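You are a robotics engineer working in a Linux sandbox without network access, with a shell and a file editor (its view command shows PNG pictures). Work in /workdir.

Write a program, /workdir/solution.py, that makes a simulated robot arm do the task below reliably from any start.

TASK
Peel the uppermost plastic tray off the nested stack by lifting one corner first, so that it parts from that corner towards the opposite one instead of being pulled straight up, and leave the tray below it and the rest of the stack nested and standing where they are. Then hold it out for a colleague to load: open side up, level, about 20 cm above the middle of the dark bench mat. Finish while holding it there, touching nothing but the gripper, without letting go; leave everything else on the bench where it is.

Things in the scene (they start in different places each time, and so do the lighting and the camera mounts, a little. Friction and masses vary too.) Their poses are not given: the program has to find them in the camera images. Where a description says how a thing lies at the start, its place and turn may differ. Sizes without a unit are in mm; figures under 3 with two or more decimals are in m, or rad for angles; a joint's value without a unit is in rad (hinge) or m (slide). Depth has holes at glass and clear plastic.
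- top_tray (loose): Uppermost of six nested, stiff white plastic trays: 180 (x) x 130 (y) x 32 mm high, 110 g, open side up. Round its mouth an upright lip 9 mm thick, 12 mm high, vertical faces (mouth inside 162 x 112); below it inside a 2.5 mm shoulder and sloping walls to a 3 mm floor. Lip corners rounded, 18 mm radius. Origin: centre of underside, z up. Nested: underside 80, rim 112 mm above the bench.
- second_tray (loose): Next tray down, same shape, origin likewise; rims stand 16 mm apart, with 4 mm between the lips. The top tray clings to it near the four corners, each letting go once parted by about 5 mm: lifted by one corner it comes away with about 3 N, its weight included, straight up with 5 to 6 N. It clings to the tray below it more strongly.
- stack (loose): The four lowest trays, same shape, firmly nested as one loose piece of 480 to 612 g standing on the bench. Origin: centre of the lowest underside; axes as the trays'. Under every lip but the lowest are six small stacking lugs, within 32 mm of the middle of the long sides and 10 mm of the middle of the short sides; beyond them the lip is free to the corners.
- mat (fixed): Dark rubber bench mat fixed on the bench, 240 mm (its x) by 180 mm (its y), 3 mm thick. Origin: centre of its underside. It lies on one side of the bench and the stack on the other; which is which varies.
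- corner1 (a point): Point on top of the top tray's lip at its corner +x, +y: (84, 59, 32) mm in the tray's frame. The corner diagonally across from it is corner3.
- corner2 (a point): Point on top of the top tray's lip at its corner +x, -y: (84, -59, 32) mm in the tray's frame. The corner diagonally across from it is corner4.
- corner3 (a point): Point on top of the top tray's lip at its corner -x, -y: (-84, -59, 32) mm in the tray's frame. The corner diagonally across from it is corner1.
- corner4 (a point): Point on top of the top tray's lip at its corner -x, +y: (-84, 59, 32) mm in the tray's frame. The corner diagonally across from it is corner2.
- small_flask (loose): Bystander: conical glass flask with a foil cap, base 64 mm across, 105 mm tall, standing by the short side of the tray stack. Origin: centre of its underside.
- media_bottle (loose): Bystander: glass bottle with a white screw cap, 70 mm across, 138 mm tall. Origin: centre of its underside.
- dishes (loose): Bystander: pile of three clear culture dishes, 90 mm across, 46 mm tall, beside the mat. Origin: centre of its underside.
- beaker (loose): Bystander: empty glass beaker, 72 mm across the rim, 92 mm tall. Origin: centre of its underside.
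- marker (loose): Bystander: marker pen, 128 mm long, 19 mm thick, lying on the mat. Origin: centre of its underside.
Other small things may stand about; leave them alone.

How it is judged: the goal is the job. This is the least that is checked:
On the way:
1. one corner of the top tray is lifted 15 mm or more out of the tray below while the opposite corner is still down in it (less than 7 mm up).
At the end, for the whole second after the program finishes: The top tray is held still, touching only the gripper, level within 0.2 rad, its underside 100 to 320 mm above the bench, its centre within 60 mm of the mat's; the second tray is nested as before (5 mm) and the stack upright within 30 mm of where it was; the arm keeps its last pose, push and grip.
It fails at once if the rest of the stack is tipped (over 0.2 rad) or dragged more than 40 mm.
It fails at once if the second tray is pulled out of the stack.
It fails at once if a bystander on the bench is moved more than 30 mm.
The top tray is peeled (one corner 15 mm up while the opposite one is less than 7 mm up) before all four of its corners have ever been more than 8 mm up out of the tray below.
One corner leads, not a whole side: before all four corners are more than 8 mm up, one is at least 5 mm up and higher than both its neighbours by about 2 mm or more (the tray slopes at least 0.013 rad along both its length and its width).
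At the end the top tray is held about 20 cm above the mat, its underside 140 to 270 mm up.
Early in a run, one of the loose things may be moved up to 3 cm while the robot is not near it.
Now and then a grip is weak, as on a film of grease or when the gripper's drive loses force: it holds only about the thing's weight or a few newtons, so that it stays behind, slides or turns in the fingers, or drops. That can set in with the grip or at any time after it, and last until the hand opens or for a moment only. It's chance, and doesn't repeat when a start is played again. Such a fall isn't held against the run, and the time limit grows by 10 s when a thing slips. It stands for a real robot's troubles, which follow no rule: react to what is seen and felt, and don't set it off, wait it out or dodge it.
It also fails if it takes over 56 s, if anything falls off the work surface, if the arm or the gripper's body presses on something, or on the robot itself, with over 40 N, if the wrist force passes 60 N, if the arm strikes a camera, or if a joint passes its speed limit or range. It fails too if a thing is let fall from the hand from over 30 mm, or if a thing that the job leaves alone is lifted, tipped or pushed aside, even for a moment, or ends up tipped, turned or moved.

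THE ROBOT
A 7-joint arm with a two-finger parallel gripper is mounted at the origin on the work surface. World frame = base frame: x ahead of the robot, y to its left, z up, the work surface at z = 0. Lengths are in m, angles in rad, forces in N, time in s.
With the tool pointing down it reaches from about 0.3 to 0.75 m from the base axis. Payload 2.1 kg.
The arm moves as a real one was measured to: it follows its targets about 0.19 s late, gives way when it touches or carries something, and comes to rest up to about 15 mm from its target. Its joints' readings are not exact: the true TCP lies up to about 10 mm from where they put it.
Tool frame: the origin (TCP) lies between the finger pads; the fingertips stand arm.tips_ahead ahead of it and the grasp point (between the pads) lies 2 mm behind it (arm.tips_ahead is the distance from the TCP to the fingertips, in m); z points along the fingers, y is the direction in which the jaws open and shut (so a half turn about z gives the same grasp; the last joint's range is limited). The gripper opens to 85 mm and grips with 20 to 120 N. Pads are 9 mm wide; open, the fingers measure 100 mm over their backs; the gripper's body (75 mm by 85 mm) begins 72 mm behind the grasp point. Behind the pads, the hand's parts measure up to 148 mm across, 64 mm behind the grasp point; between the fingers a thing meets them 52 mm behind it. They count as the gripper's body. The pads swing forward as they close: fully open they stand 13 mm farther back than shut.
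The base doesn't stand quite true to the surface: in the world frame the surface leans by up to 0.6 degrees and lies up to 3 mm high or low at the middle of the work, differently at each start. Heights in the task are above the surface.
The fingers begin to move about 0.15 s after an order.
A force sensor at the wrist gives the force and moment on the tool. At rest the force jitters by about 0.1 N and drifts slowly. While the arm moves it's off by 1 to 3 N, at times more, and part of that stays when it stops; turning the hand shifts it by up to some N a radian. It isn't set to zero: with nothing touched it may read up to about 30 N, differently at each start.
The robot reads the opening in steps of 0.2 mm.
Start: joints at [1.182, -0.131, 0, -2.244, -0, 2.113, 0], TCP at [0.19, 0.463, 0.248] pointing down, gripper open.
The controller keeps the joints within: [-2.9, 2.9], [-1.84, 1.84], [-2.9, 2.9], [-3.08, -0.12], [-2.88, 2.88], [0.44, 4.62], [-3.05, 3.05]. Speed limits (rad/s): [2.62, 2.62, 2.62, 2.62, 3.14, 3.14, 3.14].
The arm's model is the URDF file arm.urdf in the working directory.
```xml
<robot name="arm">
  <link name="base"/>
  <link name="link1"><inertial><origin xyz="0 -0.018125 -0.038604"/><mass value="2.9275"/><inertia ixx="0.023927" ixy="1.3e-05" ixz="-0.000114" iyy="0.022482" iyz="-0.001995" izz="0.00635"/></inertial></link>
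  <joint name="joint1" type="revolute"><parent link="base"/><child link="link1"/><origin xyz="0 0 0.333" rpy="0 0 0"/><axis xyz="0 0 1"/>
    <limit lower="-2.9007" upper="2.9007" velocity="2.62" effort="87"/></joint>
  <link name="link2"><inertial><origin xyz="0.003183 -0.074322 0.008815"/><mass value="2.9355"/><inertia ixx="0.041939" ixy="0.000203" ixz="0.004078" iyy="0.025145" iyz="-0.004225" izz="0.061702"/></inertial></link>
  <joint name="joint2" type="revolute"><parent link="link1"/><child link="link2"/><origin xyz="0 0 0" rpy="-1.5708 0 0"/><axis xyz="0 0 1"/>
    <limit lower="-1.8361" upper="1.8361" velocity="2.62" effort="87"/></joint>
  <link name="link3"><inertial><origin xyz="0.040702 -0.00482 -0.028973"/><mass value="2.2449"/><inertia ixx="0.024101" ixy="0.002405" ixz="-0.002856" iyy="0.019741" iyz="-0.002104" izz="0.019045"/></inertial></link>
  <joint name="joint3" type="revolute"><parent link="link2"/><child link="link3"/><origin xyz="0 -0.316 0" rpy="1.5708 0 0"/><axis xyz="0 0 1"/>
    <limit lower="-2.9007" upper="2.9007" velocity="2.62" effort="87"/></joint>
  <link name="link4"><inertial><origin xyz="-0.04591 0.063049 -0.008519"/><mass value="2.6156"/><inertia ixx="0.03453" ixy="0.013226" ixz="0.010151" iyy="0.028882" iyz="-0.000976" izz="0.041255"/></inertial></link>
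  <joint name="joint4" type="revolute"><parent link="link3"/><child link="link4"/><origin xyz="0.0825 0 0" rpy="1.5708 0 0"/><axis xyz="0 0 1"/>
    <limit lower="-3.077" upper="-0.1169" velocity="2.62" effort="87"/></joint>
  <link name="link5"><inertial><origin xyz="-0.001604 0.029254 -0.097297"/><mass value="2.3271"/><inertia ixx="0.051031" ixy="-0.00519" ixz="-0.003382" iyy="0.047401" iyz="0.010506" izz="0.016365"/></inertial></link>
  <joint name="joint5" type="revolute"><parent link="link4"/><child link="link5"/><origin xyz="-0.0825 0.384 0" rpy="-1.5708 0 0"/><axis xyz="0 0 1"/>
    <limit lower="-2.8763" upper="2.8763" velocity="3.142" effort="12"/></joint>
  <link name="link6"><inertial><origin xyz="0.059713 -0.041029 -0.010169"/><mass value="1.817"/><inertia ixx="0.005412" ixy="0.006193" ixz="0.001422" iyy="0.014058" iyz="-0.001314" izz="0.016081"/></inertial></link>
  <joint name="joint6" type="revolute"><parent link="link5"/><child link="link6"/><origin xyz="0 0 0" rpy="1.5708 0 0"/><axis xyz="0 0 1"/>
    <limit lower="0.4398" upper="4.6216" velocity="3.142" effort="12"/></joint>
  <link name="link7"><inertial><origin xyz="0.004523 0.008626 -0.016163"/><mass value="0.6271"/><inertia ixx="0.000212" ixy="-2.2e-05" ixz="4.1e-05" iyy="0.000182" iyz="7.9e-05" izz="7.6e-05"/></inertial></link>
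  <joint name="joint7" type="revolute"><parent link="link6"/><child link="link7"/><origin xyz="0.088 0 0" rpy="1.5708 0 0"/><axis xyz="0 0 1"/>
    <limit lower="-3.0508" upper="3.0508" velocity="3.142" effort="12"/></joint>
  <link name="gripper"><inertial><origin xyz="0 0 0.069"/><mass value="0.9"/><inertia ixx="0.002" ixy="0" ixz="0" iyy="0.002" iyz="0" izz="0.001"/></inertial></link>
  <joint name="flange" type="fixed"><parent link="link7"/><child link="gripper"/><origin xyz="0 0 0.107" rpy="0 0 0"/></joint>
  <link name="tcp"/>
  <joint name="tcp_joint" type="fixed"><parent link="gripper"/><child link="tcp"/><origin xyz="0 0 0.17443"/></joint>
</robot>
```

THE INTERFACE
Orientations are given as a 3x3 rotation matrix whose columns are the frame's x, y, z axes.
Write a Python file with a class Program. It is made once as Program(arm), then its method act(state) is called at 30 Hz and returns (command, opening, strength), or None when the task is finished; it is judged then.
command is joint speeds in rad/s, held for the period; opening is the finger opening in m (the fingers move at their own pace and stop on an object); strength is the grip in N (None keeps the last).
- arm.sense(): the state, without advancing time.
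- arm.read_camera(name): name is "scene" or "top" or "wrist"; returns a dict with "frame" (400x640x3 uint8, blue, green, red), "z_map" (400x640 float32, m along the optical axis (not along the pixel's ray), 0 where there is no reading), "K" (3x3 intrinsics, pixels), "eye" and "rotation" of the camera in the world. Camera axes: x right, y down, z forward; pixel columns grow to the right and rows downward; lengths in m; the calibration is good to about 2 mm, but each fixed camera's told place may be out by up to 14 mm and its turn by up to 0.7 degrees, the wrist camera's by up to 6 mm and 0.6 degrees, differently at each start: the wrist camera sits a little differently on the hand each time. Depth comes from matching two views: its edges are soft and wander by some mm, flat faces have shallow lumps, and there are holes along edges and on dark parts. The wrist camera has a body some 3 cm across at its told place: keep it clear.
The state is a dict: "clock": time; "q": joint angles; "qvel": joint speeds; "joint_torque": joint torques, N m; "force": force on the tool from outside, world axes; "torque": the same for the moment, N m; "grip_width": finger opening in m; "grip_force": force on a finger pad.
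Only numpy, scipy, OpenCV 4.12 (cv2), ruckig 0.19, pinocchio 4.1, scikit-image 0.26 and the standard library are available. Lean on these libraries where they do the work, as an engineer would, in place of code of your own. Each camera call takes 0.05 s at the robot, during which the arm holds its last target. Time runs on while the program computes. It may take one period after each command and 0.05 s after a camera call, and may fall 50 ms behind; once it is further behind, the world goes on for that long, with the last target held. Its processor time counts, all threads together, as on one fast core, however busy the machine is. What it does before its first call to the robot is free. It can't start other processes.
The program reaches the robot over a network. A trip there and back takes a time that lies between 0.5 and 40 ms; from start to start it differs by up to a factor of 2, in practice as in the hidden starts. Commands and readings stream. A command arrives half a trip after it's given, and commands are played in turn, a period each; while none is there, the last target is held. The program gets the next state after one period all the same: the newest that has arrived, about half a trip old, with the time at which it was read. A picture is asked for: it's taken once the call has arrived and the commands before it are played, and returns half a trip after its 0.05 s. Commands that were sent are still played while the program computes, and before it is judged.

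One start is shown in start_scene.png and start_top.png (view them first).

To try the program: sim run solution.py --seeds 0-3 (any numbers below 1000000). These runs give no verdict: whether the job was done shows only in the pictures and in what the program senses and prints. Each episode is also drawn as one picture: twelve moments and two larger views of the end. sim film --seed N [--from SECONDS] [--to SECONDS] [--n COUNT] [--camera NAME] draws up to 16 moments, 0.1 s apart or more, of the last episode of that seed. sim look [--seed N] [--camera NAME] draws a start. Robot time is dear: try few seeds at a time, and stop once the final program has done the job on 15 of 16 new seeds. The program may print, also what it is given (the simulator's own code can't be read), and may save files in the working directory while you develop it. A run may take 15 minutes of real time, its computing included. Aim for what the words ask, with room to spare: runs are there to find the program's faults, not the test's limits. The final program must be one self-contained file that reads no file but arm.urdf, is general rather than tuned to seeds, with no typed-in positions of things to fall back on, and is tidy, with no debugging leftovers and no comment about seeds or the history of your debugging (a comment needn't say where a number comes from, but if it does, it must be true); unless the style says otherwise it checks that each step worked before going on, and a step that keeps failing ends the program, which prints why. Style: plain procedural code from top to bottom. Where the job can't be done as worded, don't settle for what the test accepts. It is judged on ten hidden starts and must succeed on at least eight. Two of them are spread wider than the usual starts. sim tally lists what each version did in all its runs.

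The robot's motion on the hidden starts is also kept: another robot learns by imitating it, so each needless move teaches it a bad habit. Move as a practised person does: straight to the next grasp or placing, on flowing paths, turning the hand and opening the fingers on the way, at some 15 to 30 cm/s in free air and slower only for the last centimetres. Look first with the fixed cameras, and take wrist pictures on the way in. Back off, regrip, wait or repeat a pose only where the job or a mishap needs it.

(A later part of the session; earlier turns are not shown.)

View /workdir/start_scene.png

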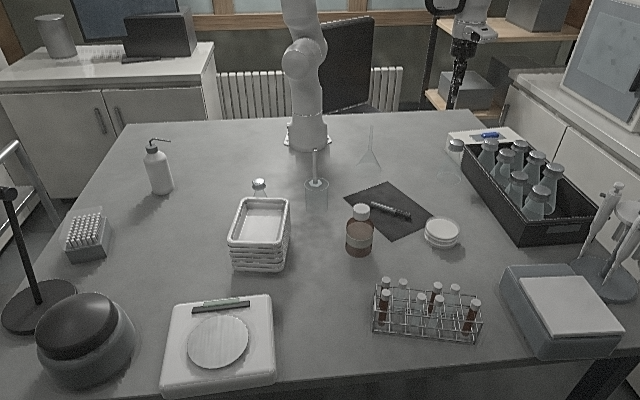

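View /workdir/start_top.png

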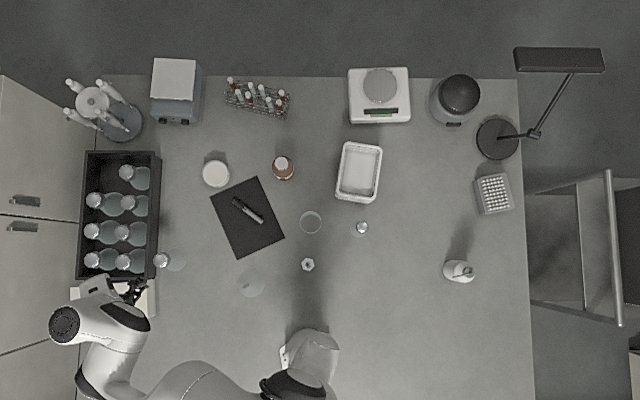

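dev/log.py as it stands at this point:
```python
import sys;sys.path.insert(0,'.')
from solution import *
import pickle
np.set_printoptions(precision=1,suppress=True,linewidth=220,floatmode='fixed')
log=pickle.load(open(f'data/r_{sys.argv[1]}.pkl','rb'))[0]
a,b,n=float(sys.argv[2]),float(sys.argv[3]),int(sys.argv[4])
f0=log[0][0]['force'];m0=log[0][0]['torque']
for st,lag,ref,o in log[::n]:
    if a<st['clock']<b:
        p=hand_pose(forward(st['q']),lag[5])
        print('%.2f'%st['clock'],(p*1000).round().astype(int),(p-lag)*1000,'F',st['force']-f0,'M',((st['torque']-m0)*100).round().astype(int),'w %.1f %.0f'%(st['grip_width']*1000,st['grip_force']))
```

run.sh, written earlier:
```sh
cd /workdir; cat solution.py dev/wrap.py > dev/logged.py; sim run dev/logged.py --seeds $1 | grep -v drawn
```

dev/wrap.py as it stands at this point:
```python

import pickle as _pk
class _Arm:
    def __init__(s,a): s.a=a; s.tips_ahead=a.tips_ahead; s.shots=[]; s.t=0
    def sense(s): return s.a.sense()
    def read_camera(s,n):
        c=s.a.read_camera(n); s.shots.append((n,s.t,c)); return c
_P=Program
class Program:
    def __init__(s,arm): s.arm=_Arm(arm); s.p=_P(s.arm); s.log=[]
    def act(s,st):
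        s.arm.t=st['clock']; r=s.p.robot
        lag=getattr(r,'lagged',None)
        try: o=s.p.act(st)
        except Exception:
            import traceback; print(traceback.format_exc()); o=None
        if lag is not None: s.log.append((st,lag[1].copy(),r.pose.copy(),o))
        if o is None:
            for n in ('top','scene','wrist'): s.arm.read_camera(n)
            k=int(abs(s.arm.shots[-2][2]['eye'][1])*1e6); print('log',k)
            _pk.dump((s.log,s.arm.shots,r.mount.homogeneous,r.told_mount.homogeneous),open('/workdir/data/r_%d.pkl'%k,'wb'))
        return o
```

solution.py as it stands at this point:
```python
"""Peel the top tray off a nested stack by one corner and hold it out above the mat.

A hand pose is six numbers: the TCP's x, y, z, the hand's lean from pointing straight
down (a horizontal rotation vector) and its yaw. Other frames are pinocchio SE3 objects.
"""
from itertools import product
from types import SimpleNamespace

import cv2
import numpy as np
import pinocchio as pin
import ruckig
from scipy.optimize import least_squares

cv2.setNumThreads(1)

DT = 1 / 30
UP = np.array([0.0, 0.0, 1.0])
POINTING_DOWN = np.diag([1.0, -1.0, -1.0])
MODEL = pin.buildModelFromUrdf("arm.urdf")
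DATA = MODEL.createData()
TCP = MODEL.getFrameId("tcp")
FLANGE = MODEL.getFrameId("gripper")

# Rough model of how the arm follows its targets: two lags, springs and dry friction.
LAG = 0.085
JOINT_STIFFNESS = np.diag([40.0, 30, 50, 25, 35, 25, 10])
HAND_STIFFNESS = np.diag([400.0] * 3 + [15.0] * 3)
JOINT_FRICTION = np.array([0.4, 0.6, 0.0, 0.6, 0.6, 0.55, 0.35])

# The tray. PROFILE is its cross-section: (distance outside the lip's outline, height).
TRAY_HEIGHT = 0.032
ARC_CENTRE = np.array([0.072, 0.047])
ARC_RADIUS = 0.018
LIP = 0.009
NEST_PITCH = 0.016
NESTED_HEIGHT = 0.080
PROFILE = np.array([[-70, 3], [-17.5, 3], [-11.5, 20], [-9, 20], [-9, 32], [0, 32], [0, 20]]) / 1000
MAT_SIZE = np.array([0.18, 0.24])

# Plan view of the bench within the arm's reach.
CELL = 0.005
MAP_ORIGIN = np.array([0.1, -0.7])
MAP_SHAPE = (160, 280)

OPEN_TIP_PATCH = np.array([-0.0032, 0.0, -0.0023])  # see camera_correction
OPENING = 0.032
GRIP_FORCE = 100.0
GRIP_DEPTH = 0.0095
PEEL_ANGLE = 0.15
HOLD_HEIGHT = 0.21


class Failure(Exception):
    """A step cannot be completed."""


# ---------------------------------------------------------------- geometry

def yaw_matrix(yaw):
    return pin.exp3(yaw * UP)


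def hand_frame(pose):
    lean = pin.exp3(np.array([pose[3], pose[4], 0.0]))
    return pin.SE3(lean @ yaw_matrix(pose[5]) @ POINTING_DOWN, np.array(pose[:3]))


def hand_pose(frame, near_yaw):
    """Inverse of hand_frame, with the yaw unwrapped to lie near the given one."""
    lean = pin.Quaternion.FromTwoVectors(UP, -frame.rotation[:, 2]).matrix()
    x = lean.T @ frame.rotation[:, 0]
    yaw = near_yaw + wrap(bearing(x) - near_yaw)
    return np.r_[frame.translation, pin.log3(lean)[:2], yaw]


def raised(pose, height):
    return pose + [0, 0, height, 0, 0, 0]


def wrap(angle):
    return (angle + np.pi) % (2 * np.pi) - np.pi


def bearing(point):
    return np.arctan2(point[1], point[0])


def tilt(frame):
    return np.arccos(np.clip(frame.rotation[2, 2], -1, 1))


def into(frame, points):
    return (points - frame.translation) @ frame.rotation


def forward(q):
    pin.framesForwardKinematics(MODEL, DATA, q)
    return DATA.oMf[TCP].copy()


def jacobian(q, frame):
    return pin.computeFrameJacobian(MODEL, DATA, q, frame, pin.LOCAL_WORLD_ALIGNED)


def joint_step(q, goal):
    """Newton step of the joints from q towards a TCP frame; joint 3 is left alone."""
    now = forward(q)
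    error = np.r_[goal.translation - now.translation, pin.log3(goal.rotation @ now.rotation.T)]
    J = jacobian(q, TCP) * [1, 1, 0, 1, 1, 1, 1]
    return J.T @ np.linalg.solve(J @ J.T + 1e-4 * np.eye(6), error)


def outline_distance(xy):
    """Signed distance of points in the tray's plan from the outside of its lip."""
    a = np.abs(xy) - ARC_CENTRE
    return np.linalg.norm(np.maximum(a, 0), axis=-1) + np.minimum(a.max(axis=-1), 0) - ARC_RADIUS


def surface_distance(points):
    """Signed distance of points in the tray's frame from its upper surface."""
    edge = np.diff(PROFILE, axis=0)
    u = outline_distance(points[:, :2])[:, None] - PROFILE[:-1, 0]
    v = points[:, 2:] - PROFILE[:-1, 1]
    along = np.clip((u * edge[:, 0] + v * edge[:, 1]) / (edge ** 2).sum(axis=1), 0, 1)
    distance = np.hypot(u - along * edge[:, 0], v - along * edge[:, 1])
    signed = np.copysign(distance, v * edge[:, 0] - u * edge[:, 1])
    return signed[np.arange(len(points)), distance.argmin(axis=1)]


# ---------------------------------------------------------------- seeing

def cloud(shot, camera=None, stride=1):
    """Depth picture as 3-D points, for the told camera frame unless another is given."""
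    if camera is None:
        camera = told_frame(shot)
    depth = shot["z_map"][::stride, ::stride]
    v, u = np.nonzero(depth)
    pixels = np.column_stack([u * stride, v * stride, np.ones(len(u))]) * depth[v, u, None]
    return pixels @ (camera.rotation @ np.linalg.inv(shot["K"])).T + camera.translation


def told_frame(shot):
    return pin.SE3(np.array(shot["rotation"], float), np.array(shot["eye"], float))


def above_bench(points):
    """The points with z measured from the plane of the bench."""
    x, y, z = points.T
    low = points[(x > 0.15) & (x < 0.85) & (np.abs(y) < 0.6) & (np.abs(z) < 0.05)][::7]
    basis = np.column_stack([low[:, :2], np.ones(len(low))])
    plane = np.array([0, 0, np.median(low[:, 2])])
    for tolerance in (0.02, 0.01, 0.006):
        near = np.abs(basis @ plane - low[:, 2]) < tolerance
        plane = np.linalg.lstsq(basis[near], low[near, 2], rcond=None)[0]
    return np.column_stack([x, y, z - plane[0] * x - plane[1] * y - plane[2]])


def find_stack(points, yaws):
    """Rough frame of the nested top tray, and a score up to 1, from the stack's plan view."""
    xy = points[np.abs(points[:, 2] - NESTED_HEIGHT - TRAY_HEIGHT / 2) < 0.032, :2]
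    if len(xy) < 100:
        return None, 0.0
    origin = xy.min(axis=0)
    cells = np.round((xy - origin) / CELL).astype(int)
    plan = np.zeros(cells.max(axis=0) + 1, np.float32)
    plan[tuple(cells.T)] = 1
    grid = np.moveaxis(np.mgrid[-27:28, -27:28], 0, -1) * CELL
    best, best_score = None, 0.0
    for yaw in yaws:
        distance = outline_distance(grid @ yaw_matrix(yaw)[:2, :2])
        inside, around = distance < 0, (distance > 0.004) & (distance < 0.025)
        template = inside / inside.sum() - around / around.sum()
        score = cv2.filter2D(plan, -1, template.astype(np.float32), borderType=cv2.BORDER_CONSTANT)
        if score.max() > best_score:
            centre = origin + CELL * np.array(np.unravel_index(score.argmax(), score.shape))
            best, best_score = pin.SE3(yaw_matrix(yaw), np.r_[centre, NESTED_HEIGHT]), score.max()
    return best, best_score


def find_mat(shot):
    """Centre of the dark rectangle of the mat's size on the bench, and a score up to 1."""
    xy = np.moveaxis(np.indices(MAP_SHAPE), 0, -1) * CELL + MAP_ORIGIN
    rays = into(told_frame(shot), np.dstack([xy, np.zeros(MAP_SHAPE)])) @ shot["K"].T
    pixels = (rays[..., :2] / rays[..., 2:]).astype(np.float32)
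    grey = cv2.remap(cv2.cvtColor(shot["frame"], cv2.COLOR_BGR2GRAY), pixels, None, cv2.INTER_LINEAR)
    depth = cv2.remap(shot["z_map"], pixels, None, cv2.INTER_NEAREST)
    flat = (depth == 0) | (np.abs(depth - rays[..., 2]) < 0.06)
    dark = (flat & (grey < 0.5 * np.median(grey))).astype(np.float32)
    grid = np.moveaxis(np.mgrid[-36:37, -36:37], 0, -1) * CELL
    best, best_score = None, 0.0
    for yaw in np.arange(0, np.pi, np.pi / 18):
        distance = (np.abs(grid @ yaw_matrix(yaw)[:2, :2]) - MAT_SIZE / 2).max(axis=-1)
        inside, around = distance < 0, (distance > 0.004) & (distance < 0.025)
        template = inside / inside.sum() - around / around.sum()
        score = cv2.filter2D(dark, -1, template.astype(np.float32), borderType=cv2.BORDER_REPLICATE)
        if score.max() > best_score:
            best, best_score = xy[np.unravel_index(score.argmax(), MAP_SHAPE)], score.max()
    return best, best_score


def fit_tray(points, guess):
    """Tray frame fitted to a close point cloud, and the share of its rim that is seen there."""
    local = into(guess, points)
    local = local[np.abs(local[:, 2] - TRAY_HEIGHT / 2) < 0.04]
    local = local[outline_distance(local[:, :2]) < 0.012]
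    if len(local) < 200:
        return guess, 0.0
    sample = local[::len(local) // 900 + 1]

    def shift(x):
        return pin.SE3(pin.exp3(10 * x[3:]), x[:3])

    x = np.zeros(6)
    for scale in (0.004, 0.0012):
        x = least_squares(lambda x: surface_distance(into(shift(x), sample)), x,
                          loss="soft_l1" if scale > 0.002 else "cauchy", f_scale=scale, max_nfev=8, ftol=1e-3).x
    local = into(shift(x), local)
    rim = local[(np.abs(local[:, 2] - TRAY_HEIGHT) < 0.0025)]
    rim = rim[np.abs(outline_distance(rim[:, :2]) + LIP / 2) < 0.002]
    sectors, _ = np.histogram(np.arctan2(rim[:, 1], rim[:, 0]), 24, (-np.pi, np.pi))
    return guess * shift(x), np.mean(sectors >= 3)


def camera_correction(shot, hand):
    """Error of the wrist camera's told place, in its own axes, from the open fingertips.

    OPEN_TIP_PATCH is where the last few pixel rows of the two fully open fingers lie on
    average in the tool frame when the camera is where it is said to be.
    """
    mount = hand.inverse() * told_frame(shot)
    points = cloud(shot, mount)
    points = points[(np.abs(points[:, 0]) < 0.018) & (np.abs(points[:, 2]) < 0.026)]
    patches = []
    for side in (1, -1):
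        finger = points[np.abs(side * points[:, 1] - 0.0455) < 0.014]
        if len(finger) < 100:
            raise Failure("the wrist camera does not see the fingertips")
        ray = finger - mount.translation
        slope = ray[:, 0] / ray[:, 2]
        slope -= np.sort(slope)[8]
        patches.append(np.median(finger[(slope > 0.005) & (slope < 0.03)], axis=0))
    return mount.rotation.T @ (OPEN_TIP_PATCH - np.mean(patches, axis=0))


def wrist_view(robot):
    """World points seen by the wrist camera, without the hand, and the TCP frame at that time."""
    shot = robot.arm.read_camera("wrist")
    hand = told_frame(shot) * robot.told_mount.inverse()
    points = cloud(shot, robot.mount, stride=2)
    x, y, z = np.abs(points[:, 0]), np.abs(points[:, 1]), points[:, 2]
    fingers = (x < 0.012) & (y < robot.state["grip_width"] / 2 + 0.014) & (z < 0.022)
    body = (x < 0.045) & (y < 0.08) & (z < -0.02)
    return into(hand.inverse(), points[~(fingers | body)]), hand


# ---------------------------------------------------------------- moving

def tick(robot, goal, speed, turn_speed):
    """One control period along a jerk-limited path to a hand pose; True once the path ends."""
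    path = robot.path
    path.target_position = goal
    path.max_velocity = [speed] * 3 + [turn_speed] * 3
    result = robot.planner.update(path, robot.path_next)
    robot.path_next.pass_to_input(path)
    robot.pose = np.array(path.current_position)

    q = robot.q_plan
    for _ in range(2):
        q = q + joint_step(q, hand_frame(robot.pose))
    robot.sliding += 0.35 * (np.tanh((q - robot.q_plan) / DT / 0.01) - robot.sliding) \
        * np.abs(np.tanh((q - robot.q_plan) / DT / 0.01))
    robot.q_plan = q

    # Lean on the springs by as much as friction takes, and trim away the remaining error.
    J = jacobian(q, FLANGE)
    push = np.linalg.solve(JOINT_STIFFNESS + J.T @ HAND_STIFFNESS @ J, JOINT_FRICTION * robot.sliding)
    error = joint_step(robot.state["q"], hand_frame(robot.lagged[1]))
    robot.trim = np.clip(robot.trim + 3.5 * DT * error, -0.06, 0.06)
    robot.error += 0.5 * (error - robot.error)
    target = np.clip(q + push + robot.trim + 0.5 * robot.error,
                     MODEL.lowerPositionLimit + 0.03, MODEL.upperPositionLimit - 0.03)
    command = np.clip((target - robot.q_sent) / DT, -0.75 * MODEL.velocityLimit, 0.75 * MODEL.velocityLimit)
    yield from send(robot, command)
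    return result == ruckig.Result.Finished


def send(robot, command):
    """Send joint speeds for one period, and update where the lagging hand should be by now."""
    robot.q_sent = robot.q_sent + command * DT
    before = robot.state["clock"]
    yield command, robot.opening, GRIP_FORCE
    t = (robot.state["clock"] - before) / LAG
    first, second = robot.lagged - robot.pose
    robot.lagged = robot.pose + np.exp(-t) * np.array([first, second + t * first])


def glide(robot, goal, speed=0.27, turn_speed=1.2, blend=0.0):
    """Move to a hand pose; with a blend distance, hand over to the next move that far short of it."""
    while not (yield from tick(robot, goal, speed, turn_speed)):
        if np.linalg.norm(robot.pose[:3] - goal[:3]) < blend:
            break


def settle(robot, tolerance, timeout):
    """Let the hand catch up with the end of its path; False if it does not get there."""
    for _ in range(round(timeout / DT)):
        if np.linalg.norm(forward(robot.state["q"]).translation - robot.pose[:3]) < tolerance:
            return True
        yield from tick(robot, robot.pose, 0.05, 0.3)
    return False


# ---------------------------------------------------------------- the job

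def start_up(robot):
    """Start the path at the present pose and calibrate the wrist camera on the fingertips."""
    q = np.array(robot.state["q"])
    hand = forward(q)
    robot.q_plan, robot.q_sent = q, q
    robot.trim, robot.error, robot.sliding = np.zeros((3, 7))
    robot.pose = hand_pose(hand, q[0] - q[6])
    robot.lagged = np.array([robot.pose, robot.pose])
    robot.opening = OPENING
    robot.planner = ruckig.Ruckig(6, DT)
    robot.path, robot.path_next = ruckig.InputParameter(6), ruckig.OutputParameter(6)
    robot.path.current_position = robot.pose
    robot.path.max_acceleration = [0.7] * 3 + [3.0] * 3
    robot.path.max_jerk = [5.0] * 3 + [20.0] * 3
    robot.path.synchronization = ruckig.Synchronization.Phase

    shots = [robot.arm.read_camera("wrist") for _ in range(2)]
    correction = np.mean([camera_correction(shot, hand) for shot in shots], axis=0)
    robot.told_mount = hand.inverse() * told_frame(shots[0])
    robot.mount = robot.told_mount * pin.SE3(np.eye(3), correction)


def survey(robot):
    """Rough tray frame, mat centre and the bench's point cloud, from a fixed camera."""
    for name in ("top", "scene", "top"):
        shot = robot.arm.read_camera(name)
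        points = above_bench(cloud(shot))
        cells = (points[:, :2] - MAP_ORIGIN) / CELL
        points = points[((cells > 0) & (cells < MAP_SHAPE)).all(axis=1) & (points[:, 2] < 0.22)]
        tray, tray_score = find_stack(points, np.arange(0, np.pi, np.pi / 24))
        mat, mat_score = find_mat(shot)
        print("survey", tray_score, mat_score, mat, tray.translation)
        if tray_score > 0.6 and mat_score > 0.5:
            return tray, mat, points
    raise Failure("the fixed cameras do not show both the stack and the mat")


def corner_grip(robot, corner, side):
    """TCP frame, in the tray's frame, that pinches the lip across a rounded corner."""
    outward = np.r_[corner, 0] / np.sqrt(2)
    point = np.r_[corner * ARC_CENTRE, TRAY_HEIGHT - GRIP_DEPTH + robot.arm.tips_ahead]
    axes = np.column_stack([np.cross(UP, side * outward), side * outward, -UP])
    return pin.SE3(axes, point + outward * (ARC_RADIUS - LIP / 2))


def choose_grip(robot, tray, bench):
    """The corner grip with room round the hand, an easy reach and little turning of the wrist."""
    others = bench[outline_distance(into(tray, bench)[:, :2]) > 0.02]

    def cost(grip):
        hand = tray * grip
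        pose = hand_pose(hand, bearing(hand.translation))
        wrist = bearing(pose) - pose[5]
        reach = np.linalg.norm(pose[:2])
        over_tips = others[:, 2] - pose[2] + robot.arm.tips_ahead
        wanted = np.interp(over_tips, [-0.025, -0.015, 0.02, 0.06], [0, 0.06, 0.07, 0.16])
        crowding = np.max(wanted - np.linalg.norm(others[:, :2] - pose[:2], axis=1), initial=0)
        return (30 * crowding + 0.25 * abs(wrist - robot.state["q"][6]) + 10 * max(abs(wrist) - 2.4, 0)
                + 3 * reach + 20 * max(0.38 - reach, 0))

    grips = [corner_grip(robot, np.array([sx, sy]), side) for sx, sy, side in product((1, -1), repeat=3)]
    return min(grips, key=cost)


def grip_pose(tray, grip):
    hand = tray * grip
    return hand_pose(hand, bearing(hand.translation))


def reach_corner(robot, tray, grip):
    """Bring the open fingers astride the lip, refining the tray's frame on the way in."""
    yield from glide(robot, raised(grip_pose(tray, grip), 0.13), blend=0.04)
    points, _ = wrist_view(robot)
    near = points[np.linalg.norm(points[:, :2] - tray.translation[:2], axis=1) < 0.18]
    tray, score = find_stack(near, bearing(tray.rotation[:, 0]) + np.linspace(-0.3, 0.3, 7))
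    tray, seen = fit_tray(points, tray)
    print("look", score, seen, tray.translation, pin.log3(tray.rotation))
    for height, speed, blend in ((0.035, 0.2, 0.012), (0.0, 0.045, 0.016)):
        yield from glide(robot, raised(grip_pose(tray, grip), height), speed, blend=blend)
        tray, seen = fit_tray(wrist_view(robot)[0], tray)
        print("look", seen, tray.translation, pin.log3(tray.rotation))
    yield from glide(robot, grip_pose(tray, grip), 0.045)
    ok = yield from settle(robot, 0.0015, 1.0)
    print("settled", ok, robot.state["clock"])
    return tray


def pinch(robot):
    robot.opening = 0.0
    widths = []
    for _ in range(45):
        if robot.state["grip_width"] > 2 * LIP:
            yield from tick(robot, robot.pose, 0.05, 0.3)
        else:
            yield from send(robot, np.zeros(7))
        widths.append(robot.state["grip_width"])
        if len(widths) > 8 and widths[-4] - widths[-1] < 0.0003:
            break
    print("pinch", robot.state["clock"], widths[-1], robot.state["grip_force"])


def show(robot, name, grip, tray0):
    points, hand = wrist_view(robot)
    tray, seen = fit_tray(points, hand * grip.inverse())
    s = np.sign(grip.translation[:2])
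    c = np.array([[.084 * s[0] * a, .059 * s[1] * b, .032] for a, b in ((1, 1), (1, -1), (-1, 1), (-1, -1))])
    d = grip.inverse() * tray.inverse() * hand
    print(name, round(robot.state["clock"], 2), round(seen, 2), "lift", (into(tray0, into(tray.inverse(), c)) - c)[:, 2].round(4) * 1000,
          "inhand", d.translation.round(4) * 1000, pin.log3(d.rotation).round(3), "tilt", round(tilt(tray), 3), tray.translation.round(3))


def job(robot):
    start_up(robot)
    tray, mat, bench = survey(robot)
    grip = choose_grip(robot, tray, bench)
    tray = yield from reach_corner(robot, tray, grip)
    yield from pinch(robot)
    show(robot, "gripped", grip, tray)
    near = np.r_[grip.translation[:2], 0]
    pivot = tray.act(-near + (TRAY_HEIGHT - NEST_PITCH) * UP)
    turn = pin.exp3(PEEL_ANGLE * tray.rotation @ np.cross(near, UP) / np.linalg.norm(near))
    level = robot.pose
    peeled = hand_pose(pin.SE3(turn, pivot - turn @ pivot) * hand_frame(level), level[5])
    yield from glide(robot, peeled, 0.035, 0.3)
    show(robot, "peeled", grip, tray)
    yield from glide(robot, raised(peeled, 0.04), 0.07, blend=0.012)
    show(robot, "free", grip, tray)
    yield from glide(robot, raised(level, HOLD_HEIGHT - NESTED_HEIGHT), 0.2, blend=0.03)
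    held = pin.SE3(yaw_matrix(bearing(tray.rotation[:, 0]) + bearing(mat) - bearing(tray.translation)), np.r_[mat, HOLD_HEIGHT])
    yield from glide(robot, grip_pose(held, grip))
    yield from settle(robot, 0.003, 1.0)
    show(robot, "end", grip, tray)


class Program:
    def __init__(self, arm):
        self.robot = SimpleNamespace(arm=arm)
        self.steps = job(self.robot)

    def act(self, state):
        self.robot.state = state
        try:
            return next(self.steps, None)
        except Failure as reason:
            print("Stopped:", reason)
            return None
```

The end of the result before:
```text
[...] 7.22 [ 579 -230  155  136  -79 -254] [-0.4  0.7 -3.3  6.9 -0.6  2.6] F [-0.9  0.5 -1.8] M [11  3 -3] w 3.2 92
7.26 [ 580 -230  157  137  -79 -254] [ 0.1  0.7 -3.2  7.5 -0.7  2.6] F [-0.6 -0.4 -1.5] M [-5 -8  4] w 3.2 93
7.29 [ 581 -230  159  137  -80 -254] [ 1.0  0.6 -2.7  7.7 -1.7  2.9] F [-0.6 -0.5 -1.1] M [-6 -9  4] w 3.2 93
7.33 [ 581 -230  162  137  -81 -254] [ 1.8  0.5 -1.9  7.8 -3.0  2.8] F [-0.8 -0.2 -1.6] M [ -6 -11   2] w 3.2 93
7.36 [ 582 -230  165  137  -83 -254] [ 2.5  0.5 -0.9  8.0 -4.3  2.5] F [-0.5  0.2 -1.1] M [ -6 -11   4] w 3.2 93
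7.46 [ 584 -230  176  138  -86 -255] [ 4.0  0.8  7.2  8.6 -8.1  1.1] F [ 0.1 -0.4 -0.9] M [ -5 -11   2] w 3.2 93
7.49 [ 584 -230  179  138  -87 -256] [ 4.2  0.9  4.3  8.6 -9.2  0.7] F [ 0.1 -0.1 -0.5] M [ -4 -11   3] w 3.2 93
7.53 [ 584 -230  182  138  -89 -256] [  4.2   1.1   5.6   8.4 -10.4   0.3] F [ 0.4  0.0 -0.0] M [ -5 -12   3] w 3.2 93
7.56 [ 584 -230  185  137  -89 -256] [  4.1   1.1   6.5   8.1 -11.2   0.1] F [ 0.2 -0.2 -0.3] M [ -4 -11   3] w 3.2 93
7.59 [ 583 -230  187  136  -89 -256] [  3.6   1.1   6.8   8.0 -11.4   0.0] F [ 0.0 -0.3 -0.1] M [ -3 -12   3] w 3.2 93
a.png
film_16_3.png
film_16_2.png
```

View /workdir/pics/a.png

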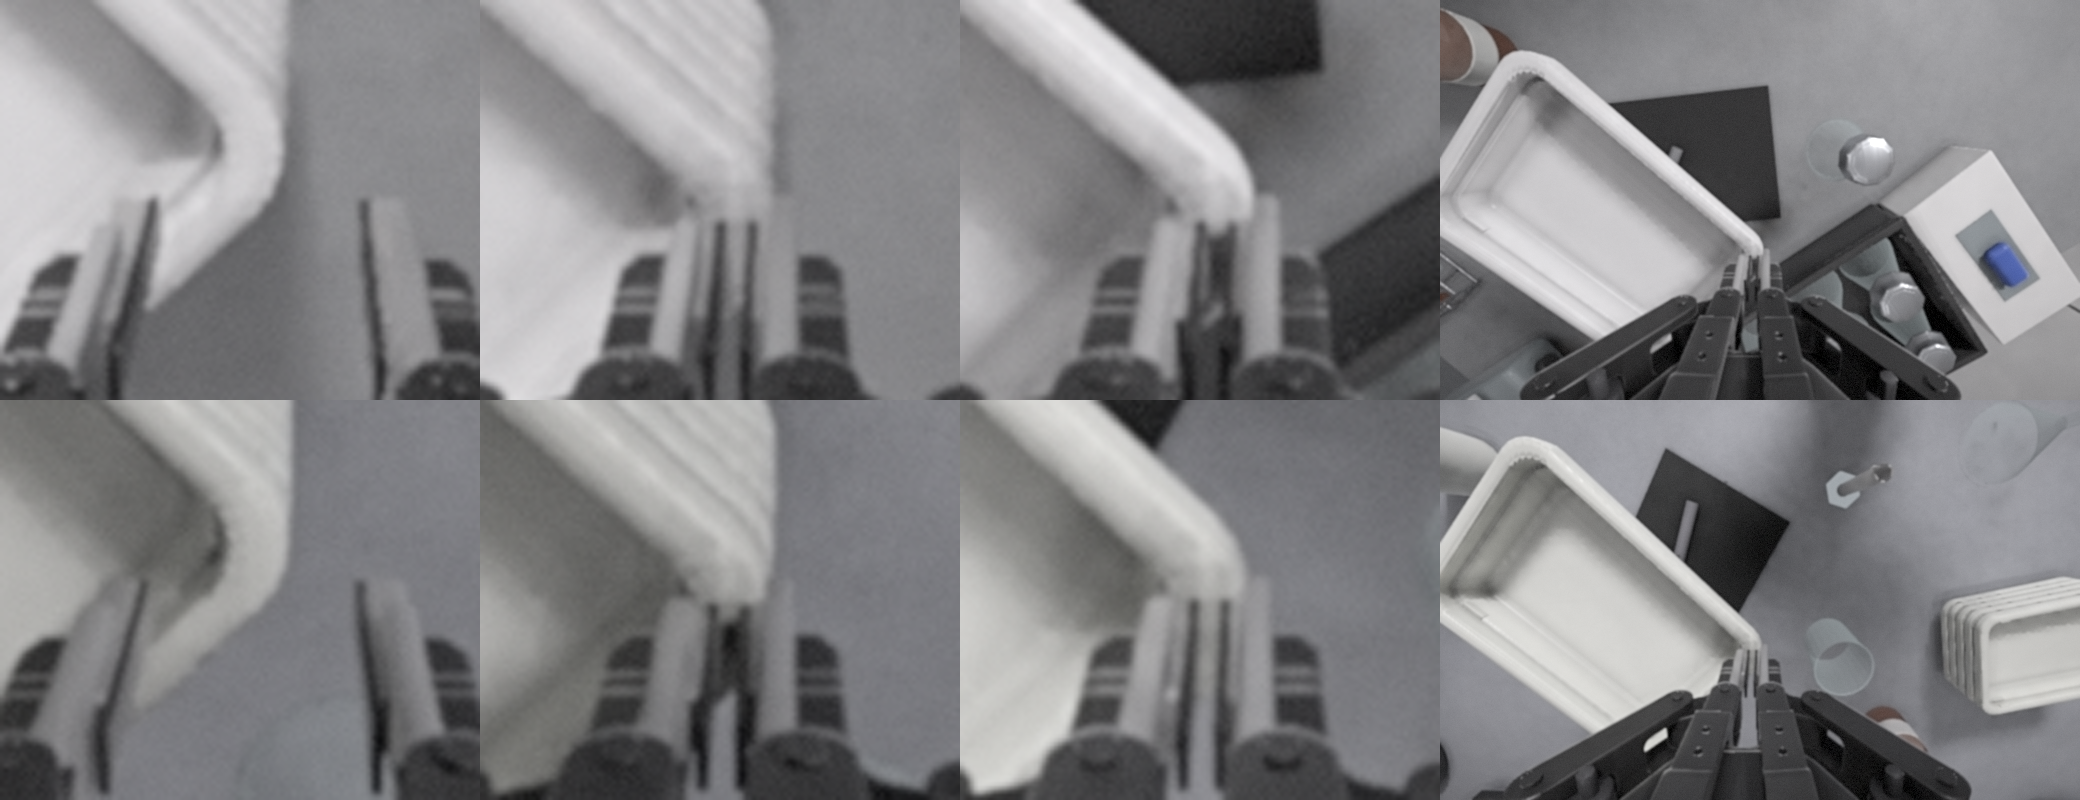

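```bash
cd /workdir; cat > dev/id2.py <<'E'
import sys;sys.path.insert(0,'.')
from solution import *
import pickle,glob
np.set_printoptions(precision=3,suppress=True,linewidth=200)
for f in glob.glob('data/r_*.pkl'):
    log=pickle.load(open(f,'rb'))[0][:-1]
    t=np.array([l[0]['clock'] for l in log]);Q=np.array([l[0]['q'] for l in log]);V=np.array([l[0]['qvel'] for l in log]);T=np.array([l[0]['joint_torque'] for l in log])
    C=np.array([l[3][0] for l in log]);S=Q[0]+np.vstack([np.zeros(7),np.cumsum(C,0)[:-1]])*DT
    free=np.array([l[0]['grip_force']==0 for l in log]);dt=np.diff(t,prepend=0)
    ok=[i for i in range(6,len(t)-1) if free[i] and dt[i-4:i+2].max()<.04]
    best=None
    for d in np.arange(0,.12,.01):
        A=[];b=[]
        for i in ok:
            e=np.array([np.interp(t[i]-d,t,S[:,j]) for j in range(7)])-Q[i];J=jacobian(Q[i],FLANGE);v=V[i]
            A.append(np.column_stack([np.diag([40.0, 30, 50, 25, 35, 25, 10])@e,J[:3].T@J[:3]@e,J[3:].T@J[3:]@e,-np.array([4,6,5,5,3,2,1])*v,-J[:3].T@J[:3]@v,-J[3:].T@J[3:]@v,np.eye(7)]));b.append(T[i]-pin.computeGeneralizedGravity(MODEL,DATA,Q[i]))
        A=np.vstack(A);b=np.hstack(b);x=np.linalg.lstsq(A,b,rcond=None)[0];r=np.std(A@x-b)
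        if best is None or r<best[0]:best=(r,d,x)
    print(best)
    Acc=np.gradient(V,t,axis=0);R=np.array([T[i]-pin.rnea(MODEL,DATA,Q[i],V[i],Acc[i]) for i in range(len(t))])
    for j in range(7):
        k=(abs(V[:,j])>.02)&(free|(t>t[free].max()+2.2));A=np.column_stack([np.sign(V[k,j]),V[k,j],Acc[k,j],np.ones(k.sum()),~free[k]])
        x=np.linalg.lstsq(A,R[k,j],rcond=None)[0];print(j,k.sum(),x,np.std(A@x-R[k,j]).round(2))
E
python3 dev/id2.py
```

```text
(np.float64(0.048365427314313106), np.float64(0.07), array([  0.988, 378.387,  15.941,   1.229,  35.727,   1.715,   0.142,  -0.247,   0.144,  -0.235,  -0.024,  -0.055,  -0.01 ]))
0 97 [ 0.937 -0.236  0.078  0.574 -0.424] 0.14
1 124 [ 1.076 -0.167  0.092 -1.277 -0.683] 0.11
2 19 [ 0.561  1.296  0.154  0.83  -0.262] 0.05
3 96 [ 0.932 -0.052  0.063 -0.086  0.552] 0.09
4 44 [ 0.575 -0.116  0.034 -0.575 -0.074] 0.02
5 65 [ 0.47   0.035  0.051  0.104 -0.183] 0.02
6 84 [ 0.402  0.018  0.034 -0.001 -0.02 ] 0.01
(np.float64(0.07272435061457307), np.float64(0.09), array([  1.109, 424.492,  12.464,   1.317,  35.253,   1.618,  -0.201,  -0.098,  -0.216,  -0.026,  -0.007,  -0.01 ,   0.013]))
0 189 [ 0.582 -0.463 -0.097 -0.47   0.44 ] 0.24
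1 215 [ 1.096 -0.032  0.151 -1.239 -0.671] 0.14
2 28 [ 0.229 -0.716 -0.071  0.144 -0.16 ] 0.05
3 202 [ 0.93  -0.081  0.077  0.002  0.464] 0.08
4 42 [ 0.399 -0.17   0.037 -0.399 -0.399] 0.01
5 111 [ 0.629  0.045  0.051 -0.035  0.099] 0.02
6 158 [ 0.406 -0.033  0.033 -0.017  0.037] 0.02
```

```bash
cd /workdir; python3 - <<'E'
s=open('solution.py').read()
a=s.index("# Rough model of how");b=s.index("# The tray. PROFILE")
s=s[:a]+'''# Rough model of how the arm follows its targets: a delay, springs, dampers and dry friction.
DELAY = 0.06
JOINT_STIFFNESS = np.diag([40.0, 30, 50, 25, 35, 25, 10])
JOINT_DAMPING = np.diag([5.0, 7.5, 6, 6, 3.7, 2.5, 1.2])
HAND_STIFFNESS = np.diag([400.0] * 3 + [15.0] * 3)
HAND_DAMPING = np.diag([36.0] * 3 + [1.7] * 3)
JOINT_FRICTION = np.array([0.55, 0.9, 0.0, 0.8, 0.7, 0.5, 0.36])
ROTOR_INERTIA = 0.07 * np.eye(7)

'''+s[b:]
a=s.index("    q = robot.q_plan\n");b=s.index("def glide")
s=s[:a]+'''    q = robot.q_plan
    for _ in range(2):
        q = q + joint_step(q, hand_frame(robot.pose))
    direction = np.tanh((q - robot.q_plan) / DT / 0.01)
    robot.sliding += 0.4 * np.abs(direction) * (direction - robot.sliding)
    robot.q_plan = q

    # Stretch the springs by as much as friction takes, and trim away what the model misses.
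    J = jacobian(q, FLANGE)
    stiffness = JOINT_STIFFNESS + J.T @ HAND_STIFFNESS @ J
    damping = JOINT_DAMPING + J.T @ HAND_DAMPING @ J
    inertia = pin.crba(MODEL, DATA, q) + ROTOR_INERTIA
    missed = joint_step(robot.state["q"], forward(robot.q_model))
    robot.trim += 0.2 * (np.clip(missed, -0.06, 0.06) - robot.trim)
    target = q + robot.trim + np.linalg.solve(stiffness, JOINT_FRICTION * robot.sliding)
    target = np.clip(target, MODEL.lowerPositionLimit + 0.03, MODEL.upperPositionLimit - 0.03)
    limit = 0.7 * MODEL.velocityLimit
    command = np.clip((target - robot.q_sent) / DT, -limit, limit)
    robot.q_sent = robot.q_sent + command * DT
    before = robot.state["clock"]
    robot.aims = robot.aims[-8:] + [np.r_[before + DELAY, q + robot.trim]]
    yield command, robot.opening, GRIP_FORCE

    times, *aims = np.transpose(robot.aims)
    h = (robot.state["clock"] - before) / 4
    for t in before + h * np.arange(1, 5):
        pull = stiffness @ ([np.interp(t, times, aim) for aim in aims] - robot.q_model)
        robot.v_model = np.linalg.solve(inertia + h * damping + h * h * stiffness,
                                        inertia @ robot.v_model + h * pull)
        robot.q_model = robot.q_model + h * robot.v_model
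    return result == ruckig.Result.Finished


'''+s[b:]
s=s.replace("robot.q_plan, robot.q_sent = q, q","robot.q_plan = robot.q_sent = robot.q_model = q\n    robot.aims = []").replace("robot.trim, robot.error,","robot.trim, robot.v_model,").replace("    robot.lagged = np.array([robot.pose, robot.pose])\n","")
s=s.replace("DELAY = 0.06","DELAY = 0.08").replace("GRIP_FORCE = 100.0","GRIP_FORCE = 70.0")
open('solution.py','w').write(s)
w=open('dev/wrap.py').read()
w=w.replace("lag=getattr(r,'lagged',None)","lag=1").replace("lag[1].copy()","r.q_model.copy()")
open('dev/wrap.py','w').write(w)
w=open('dev/log.py').read()
w=w.replace("        p=hand","        lag=hand_pose(forward(lag),ref[5]);p=hand")
open('dev/log.py','w').write(w)
E
sh dev/run.sh 3-4; python3 dev/log.py 114375 0 9 3
```

```text
seed 3: ran (5.03 s, 0.12 s of it while the program computed)
  peaks (forces smoothed over 0.04 s; joint_speed as a share of its limit): {'wrist_N': 3.09, 'joint_speed': 0.3}
  printed:
    survey 0.9408161 0.91114897 [ 0.395 -0.205] [0.46009752 0.24669221 0.08      ]
    look 0.8962904 1.0 [0.46562031 0.25249037 0.08299916] [-0.02645137 -0.02765672  1.80761048]
    look 0.9166666666666666 [0.46593053 0.25297064 0.08193733] [-0.02905199 -0.03197259  1.80635893]
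    look 0.8333333333333334 [0.46451973 0.25344539 0.08172399] [-0.02640379 -0.03137267  1.81002626]
    settled True 3.3083
    Traceback (most recent call last):
      File "/workdir/dev/logged.py", line 481, in act
        try: o=s.p.act(st)
               ~~~~~~~^^^^
      File "/workdir/dev/logged.py", line 464, in act
        return next(self.steps, None)
      File "/workdir/dev/logged.py", line 438, in job
        yield from pinch(robot)
      File "/workdir/dev/logged.py", line 416, in pinch
        yield from send(robot, np.zeros(7))
                   ^^^^
    NameError: name 'send' is not defined
    
    log 114375
seed 4: ran (6.87 s, 0.12 s of it while the program computed)
  peaks (forces smoothed over 0.04 s; joint_speed as a share of its limit): {'wrist_N': 3.02, 'joint_speed': 0.31}
  printed:
    survey 0.9351507 0.9027677 [0.485 0.15 ] [ 0.50117111 -0.33192786  0.08      ]
    look 0.77526104 0.625 [ 0.51746244 -0.34504057  0.08739246] [-0.02318468  0.01292525  1.82015201]
    look 0.75 [ 0.51663347 -0.34398048  0.08621325] [-0.01817769  0.0181054   1.82053419]
    look 0.7083333333333334 [ 0.51660744 -0.3426728   0.08633217] [-0.02099202  0.01464317  1.82208648]
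    settled True 5.1417
    Traceback (most recent call last):
      File "/workdir/dev/logged.py", line 481, in act
        try: o=s.p.act(st)
               ~~~~~~~^^^^
      File "/workdir/dev/logged.py", line 464, in act
        return next(self.steps, None)
      File "/workdir/dev/logged.py", line 438, in job
        yield from pinch(robot)
      File "/workdir/dev/logged.py", line 416, in pinch
        yield from send(robot, np.zeros(7))
                   ^^^^
    NameError: name 'send' is not defined
    
    log 88328
2 run
0.38 [ 190  463  248    0    0 1182] [-0.1  0.0  0.0  0.0  0.0  0.1] F [ 0.0 -0.1 -0.0] M [0 0 1] w 85.4 0
0.47 [ 190  463  248    0    0 1182] [-0.4  0.3  0.0  0.1  0.1  0.2] F [-0.1 -0.2 -0.1] M [2 2 0] w 79.4 0
0.57 [ 191  462  248   -1    0 1179] [-1.4  1.4  0.0  0.5  0.6 -0.4] F [-1.2  0.5  0.5] M [4 7 1] w 64.4 0
0.68 [ 198  458  247   -3    1 1174] [-3.1  3.4 -0.6  0.0  2.0  0.7] F [-1.4  1.4 -0.1] M [ 9 10  0] w 49.5 0
0.78 [ 212  449  245   -6    3 1165] [-4.9  5.8 -1.8 -1.2  3.9  2.6] F [-1.9  0.7 -1.1] M [ 9 11  2] w 34.5 0
0.88 [ 235  433  245   -8    4 1150] [-6.2  8.0 -2.7 -2.1  5.9  4.2] F [-0.1  2.0 -0.4] M [9 9 1] w 31.9 0
0.97 [ 263  412  245   -7    5 1130] [-6.3  9.4 -3.2 -2.2  7.3  4.6] F [-0.0  1.2 -1.1] M [6 2 0] w 31.9 0
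1.07 [ 294  387  247   -5    5 1108] [-5.1 10.2 -3.3 -1.5  8.1  3.9] F [-0.1  0.0 -1.4] M [-1 -1  0] w 31.9 0
1.18 [ 324  363  248   -2    4 1087] [-3.1 11.2 -3.8 -1.5  9.0  3.1] F [ 0.8 -0.0  0.3] M [-2 -4  1] w 31.9 0
1.33 [ 360  327  248   -1    4 1059] [-1.9  8.7 -5.4 -3.8 11.7  0.5] F [ 1.4 -1.8  0.3] M [-13 -12   0] w 31.9 0
1.43 [ 372  314  248   -1    3 1051] [-2.4  6.8 -5.1 -4.6 13.3 -1.3] F [ 0.9 -0.4  0.4] M [-8 -4  0] w 31.9 0
1.53 [ 380  307  249    4   -2 1046] [-2.0  4.3 -3.1 -2.4 13.9 -3.2] F [ 0.1 -1.5  0.2] M [-9 -2  0] w 31.9 0
1.63 [ 387  306  246    9  -12 1040] [-0.0  2.3  0.5  0.5 11.5 -7.8] F [ 0.1 -1.1  1.4] M [-8 -5  0] w 31.9 0
1.73 [ 390  308  235   13  -21 1041] [ 1.7  1.1  3.3  3.5  8.9 -5.7] F [ 1.3 -0.8  2.1] M [-2 -1  0] w 31.9 0
1.83 [ 391  310  216   14  -26 1040] [ 3.5 -0.4  4.3  4.8  7.2 -5.3] F [ 0.1 -1.4  1.1] M [-2  2  1] w 31.9 0
1.98 [ 389  312  181    8  -27 1036] [ 4.5 -1.6  2.7  4.4  6.6 -5.0] F [ 0.5 -0.3 -0.5] M [-2  3  0] w 31.9 0
2.08 [ 387  314  163    3  -24 1034] [ 4.0 -1.8  1.1  2.8  8.2 -4.0] F [-0.8  0.3 -0.8] M [-1  6  0] w 31.9 0
2.18 [ 387  315  152    1  -23 1032] [ 3.5 -1.4 -0.5  2.7  8.6 -4.0] F [-0.2 -0.1 -1.3] M [-1  5  0] w 31.9 0
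2.28 [ 387  317  148    1  -22 1031] [ 2.7 -1.2 -1.9  2.7  9.7 -3.5] F [ 0.2  0.3 -0.8] M [0 4 2] w 31.9 0
2.38 [ 387  317  148    2  -23 1029] [ 1.6 -1.4 -3.2  2.5 11.0 -3.2] F [-0.3  0.2 -0.0] M [1 3 1] w 31.9 0
2.48 [ 387  318  148    4  -26 1028] [ 1.1 -1.3 -4.6  2.3 12.4 -3.5] F [-0.1 -0.4 -0.2] M [-1  4  1] w 31.9 0
2.58 [ 388  319  148    6  -29 1026] [ 1.1 -0.8 -4.1  2.6 12.5 -3.7] F [-0.1 -0.3 -0.4] M [-1  5  1] w 31.9 0
2.68 [ 389  319  147    7  -33 1025] [ 1.5 -0.1 -2.5  3.2 11.3 -3.9] F [-0.1 -0.2 -0.2] M [-1  4  1] w 31.9 0
2.78 [ 390  320  145    8  -35 1025] [ 1.9  0.4 -1.2  3.8 10.1 -3.9] F [-0.1 -0.4  0.2] M [-1  4  0] w 31.9 0
2.94 [ 390  319  137    7  -36 1024] [ 1.8  0.7 -0.3  3.7  9.3 -3.8] F [-0.2 -0.4 -0.5] M [-2  5  1] w 31.9 0
3.04 [ 389  319  133    7  -35 1024] [ 1.8  0.8 -0.3  3.8  9.1 -3.6] F [-0.2 -0.5 -0.1] M [0 4 1] w 31.9 0
3.14 [ 389  319  128    7  -35 1025] [ 1.7  0.9 -0.5  3.8  9.0 -3.6] F [-0.3 -0.0 -0.0] M [-1  4  0] w 31.9 0
3.24 [ 389  319  123    7  -35 1025] [ 1.7  0.8 -0.9  3.6  9.0 -3.6] F [ 0.2 -0.5 -0.3] M [-1  6  1] w 31.9 0
3.34 [ 388  319  119    7  -34 1025] [ 1.6  0.7 -1.5  3.3  9.2 -3.7] F [-0.3 -0.6 -0.8] M [-1  5  0] w 31.9 0
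3.44 [ 388  319  117    6  -33 1025] [ 1.5  0.5 -2.0  2.8  9.7 -3.7] F [-0.4 -0.2 -0.1] M [-2  5  1] w 31.9 0
3.54 [ 388  319  117    6  -33 1025] [ 1.3  0.4 -2.3  2.5 10.0 -3.6] F [-0.2  0.2  0.0] M [-1  6  1] w 21.0 0
```

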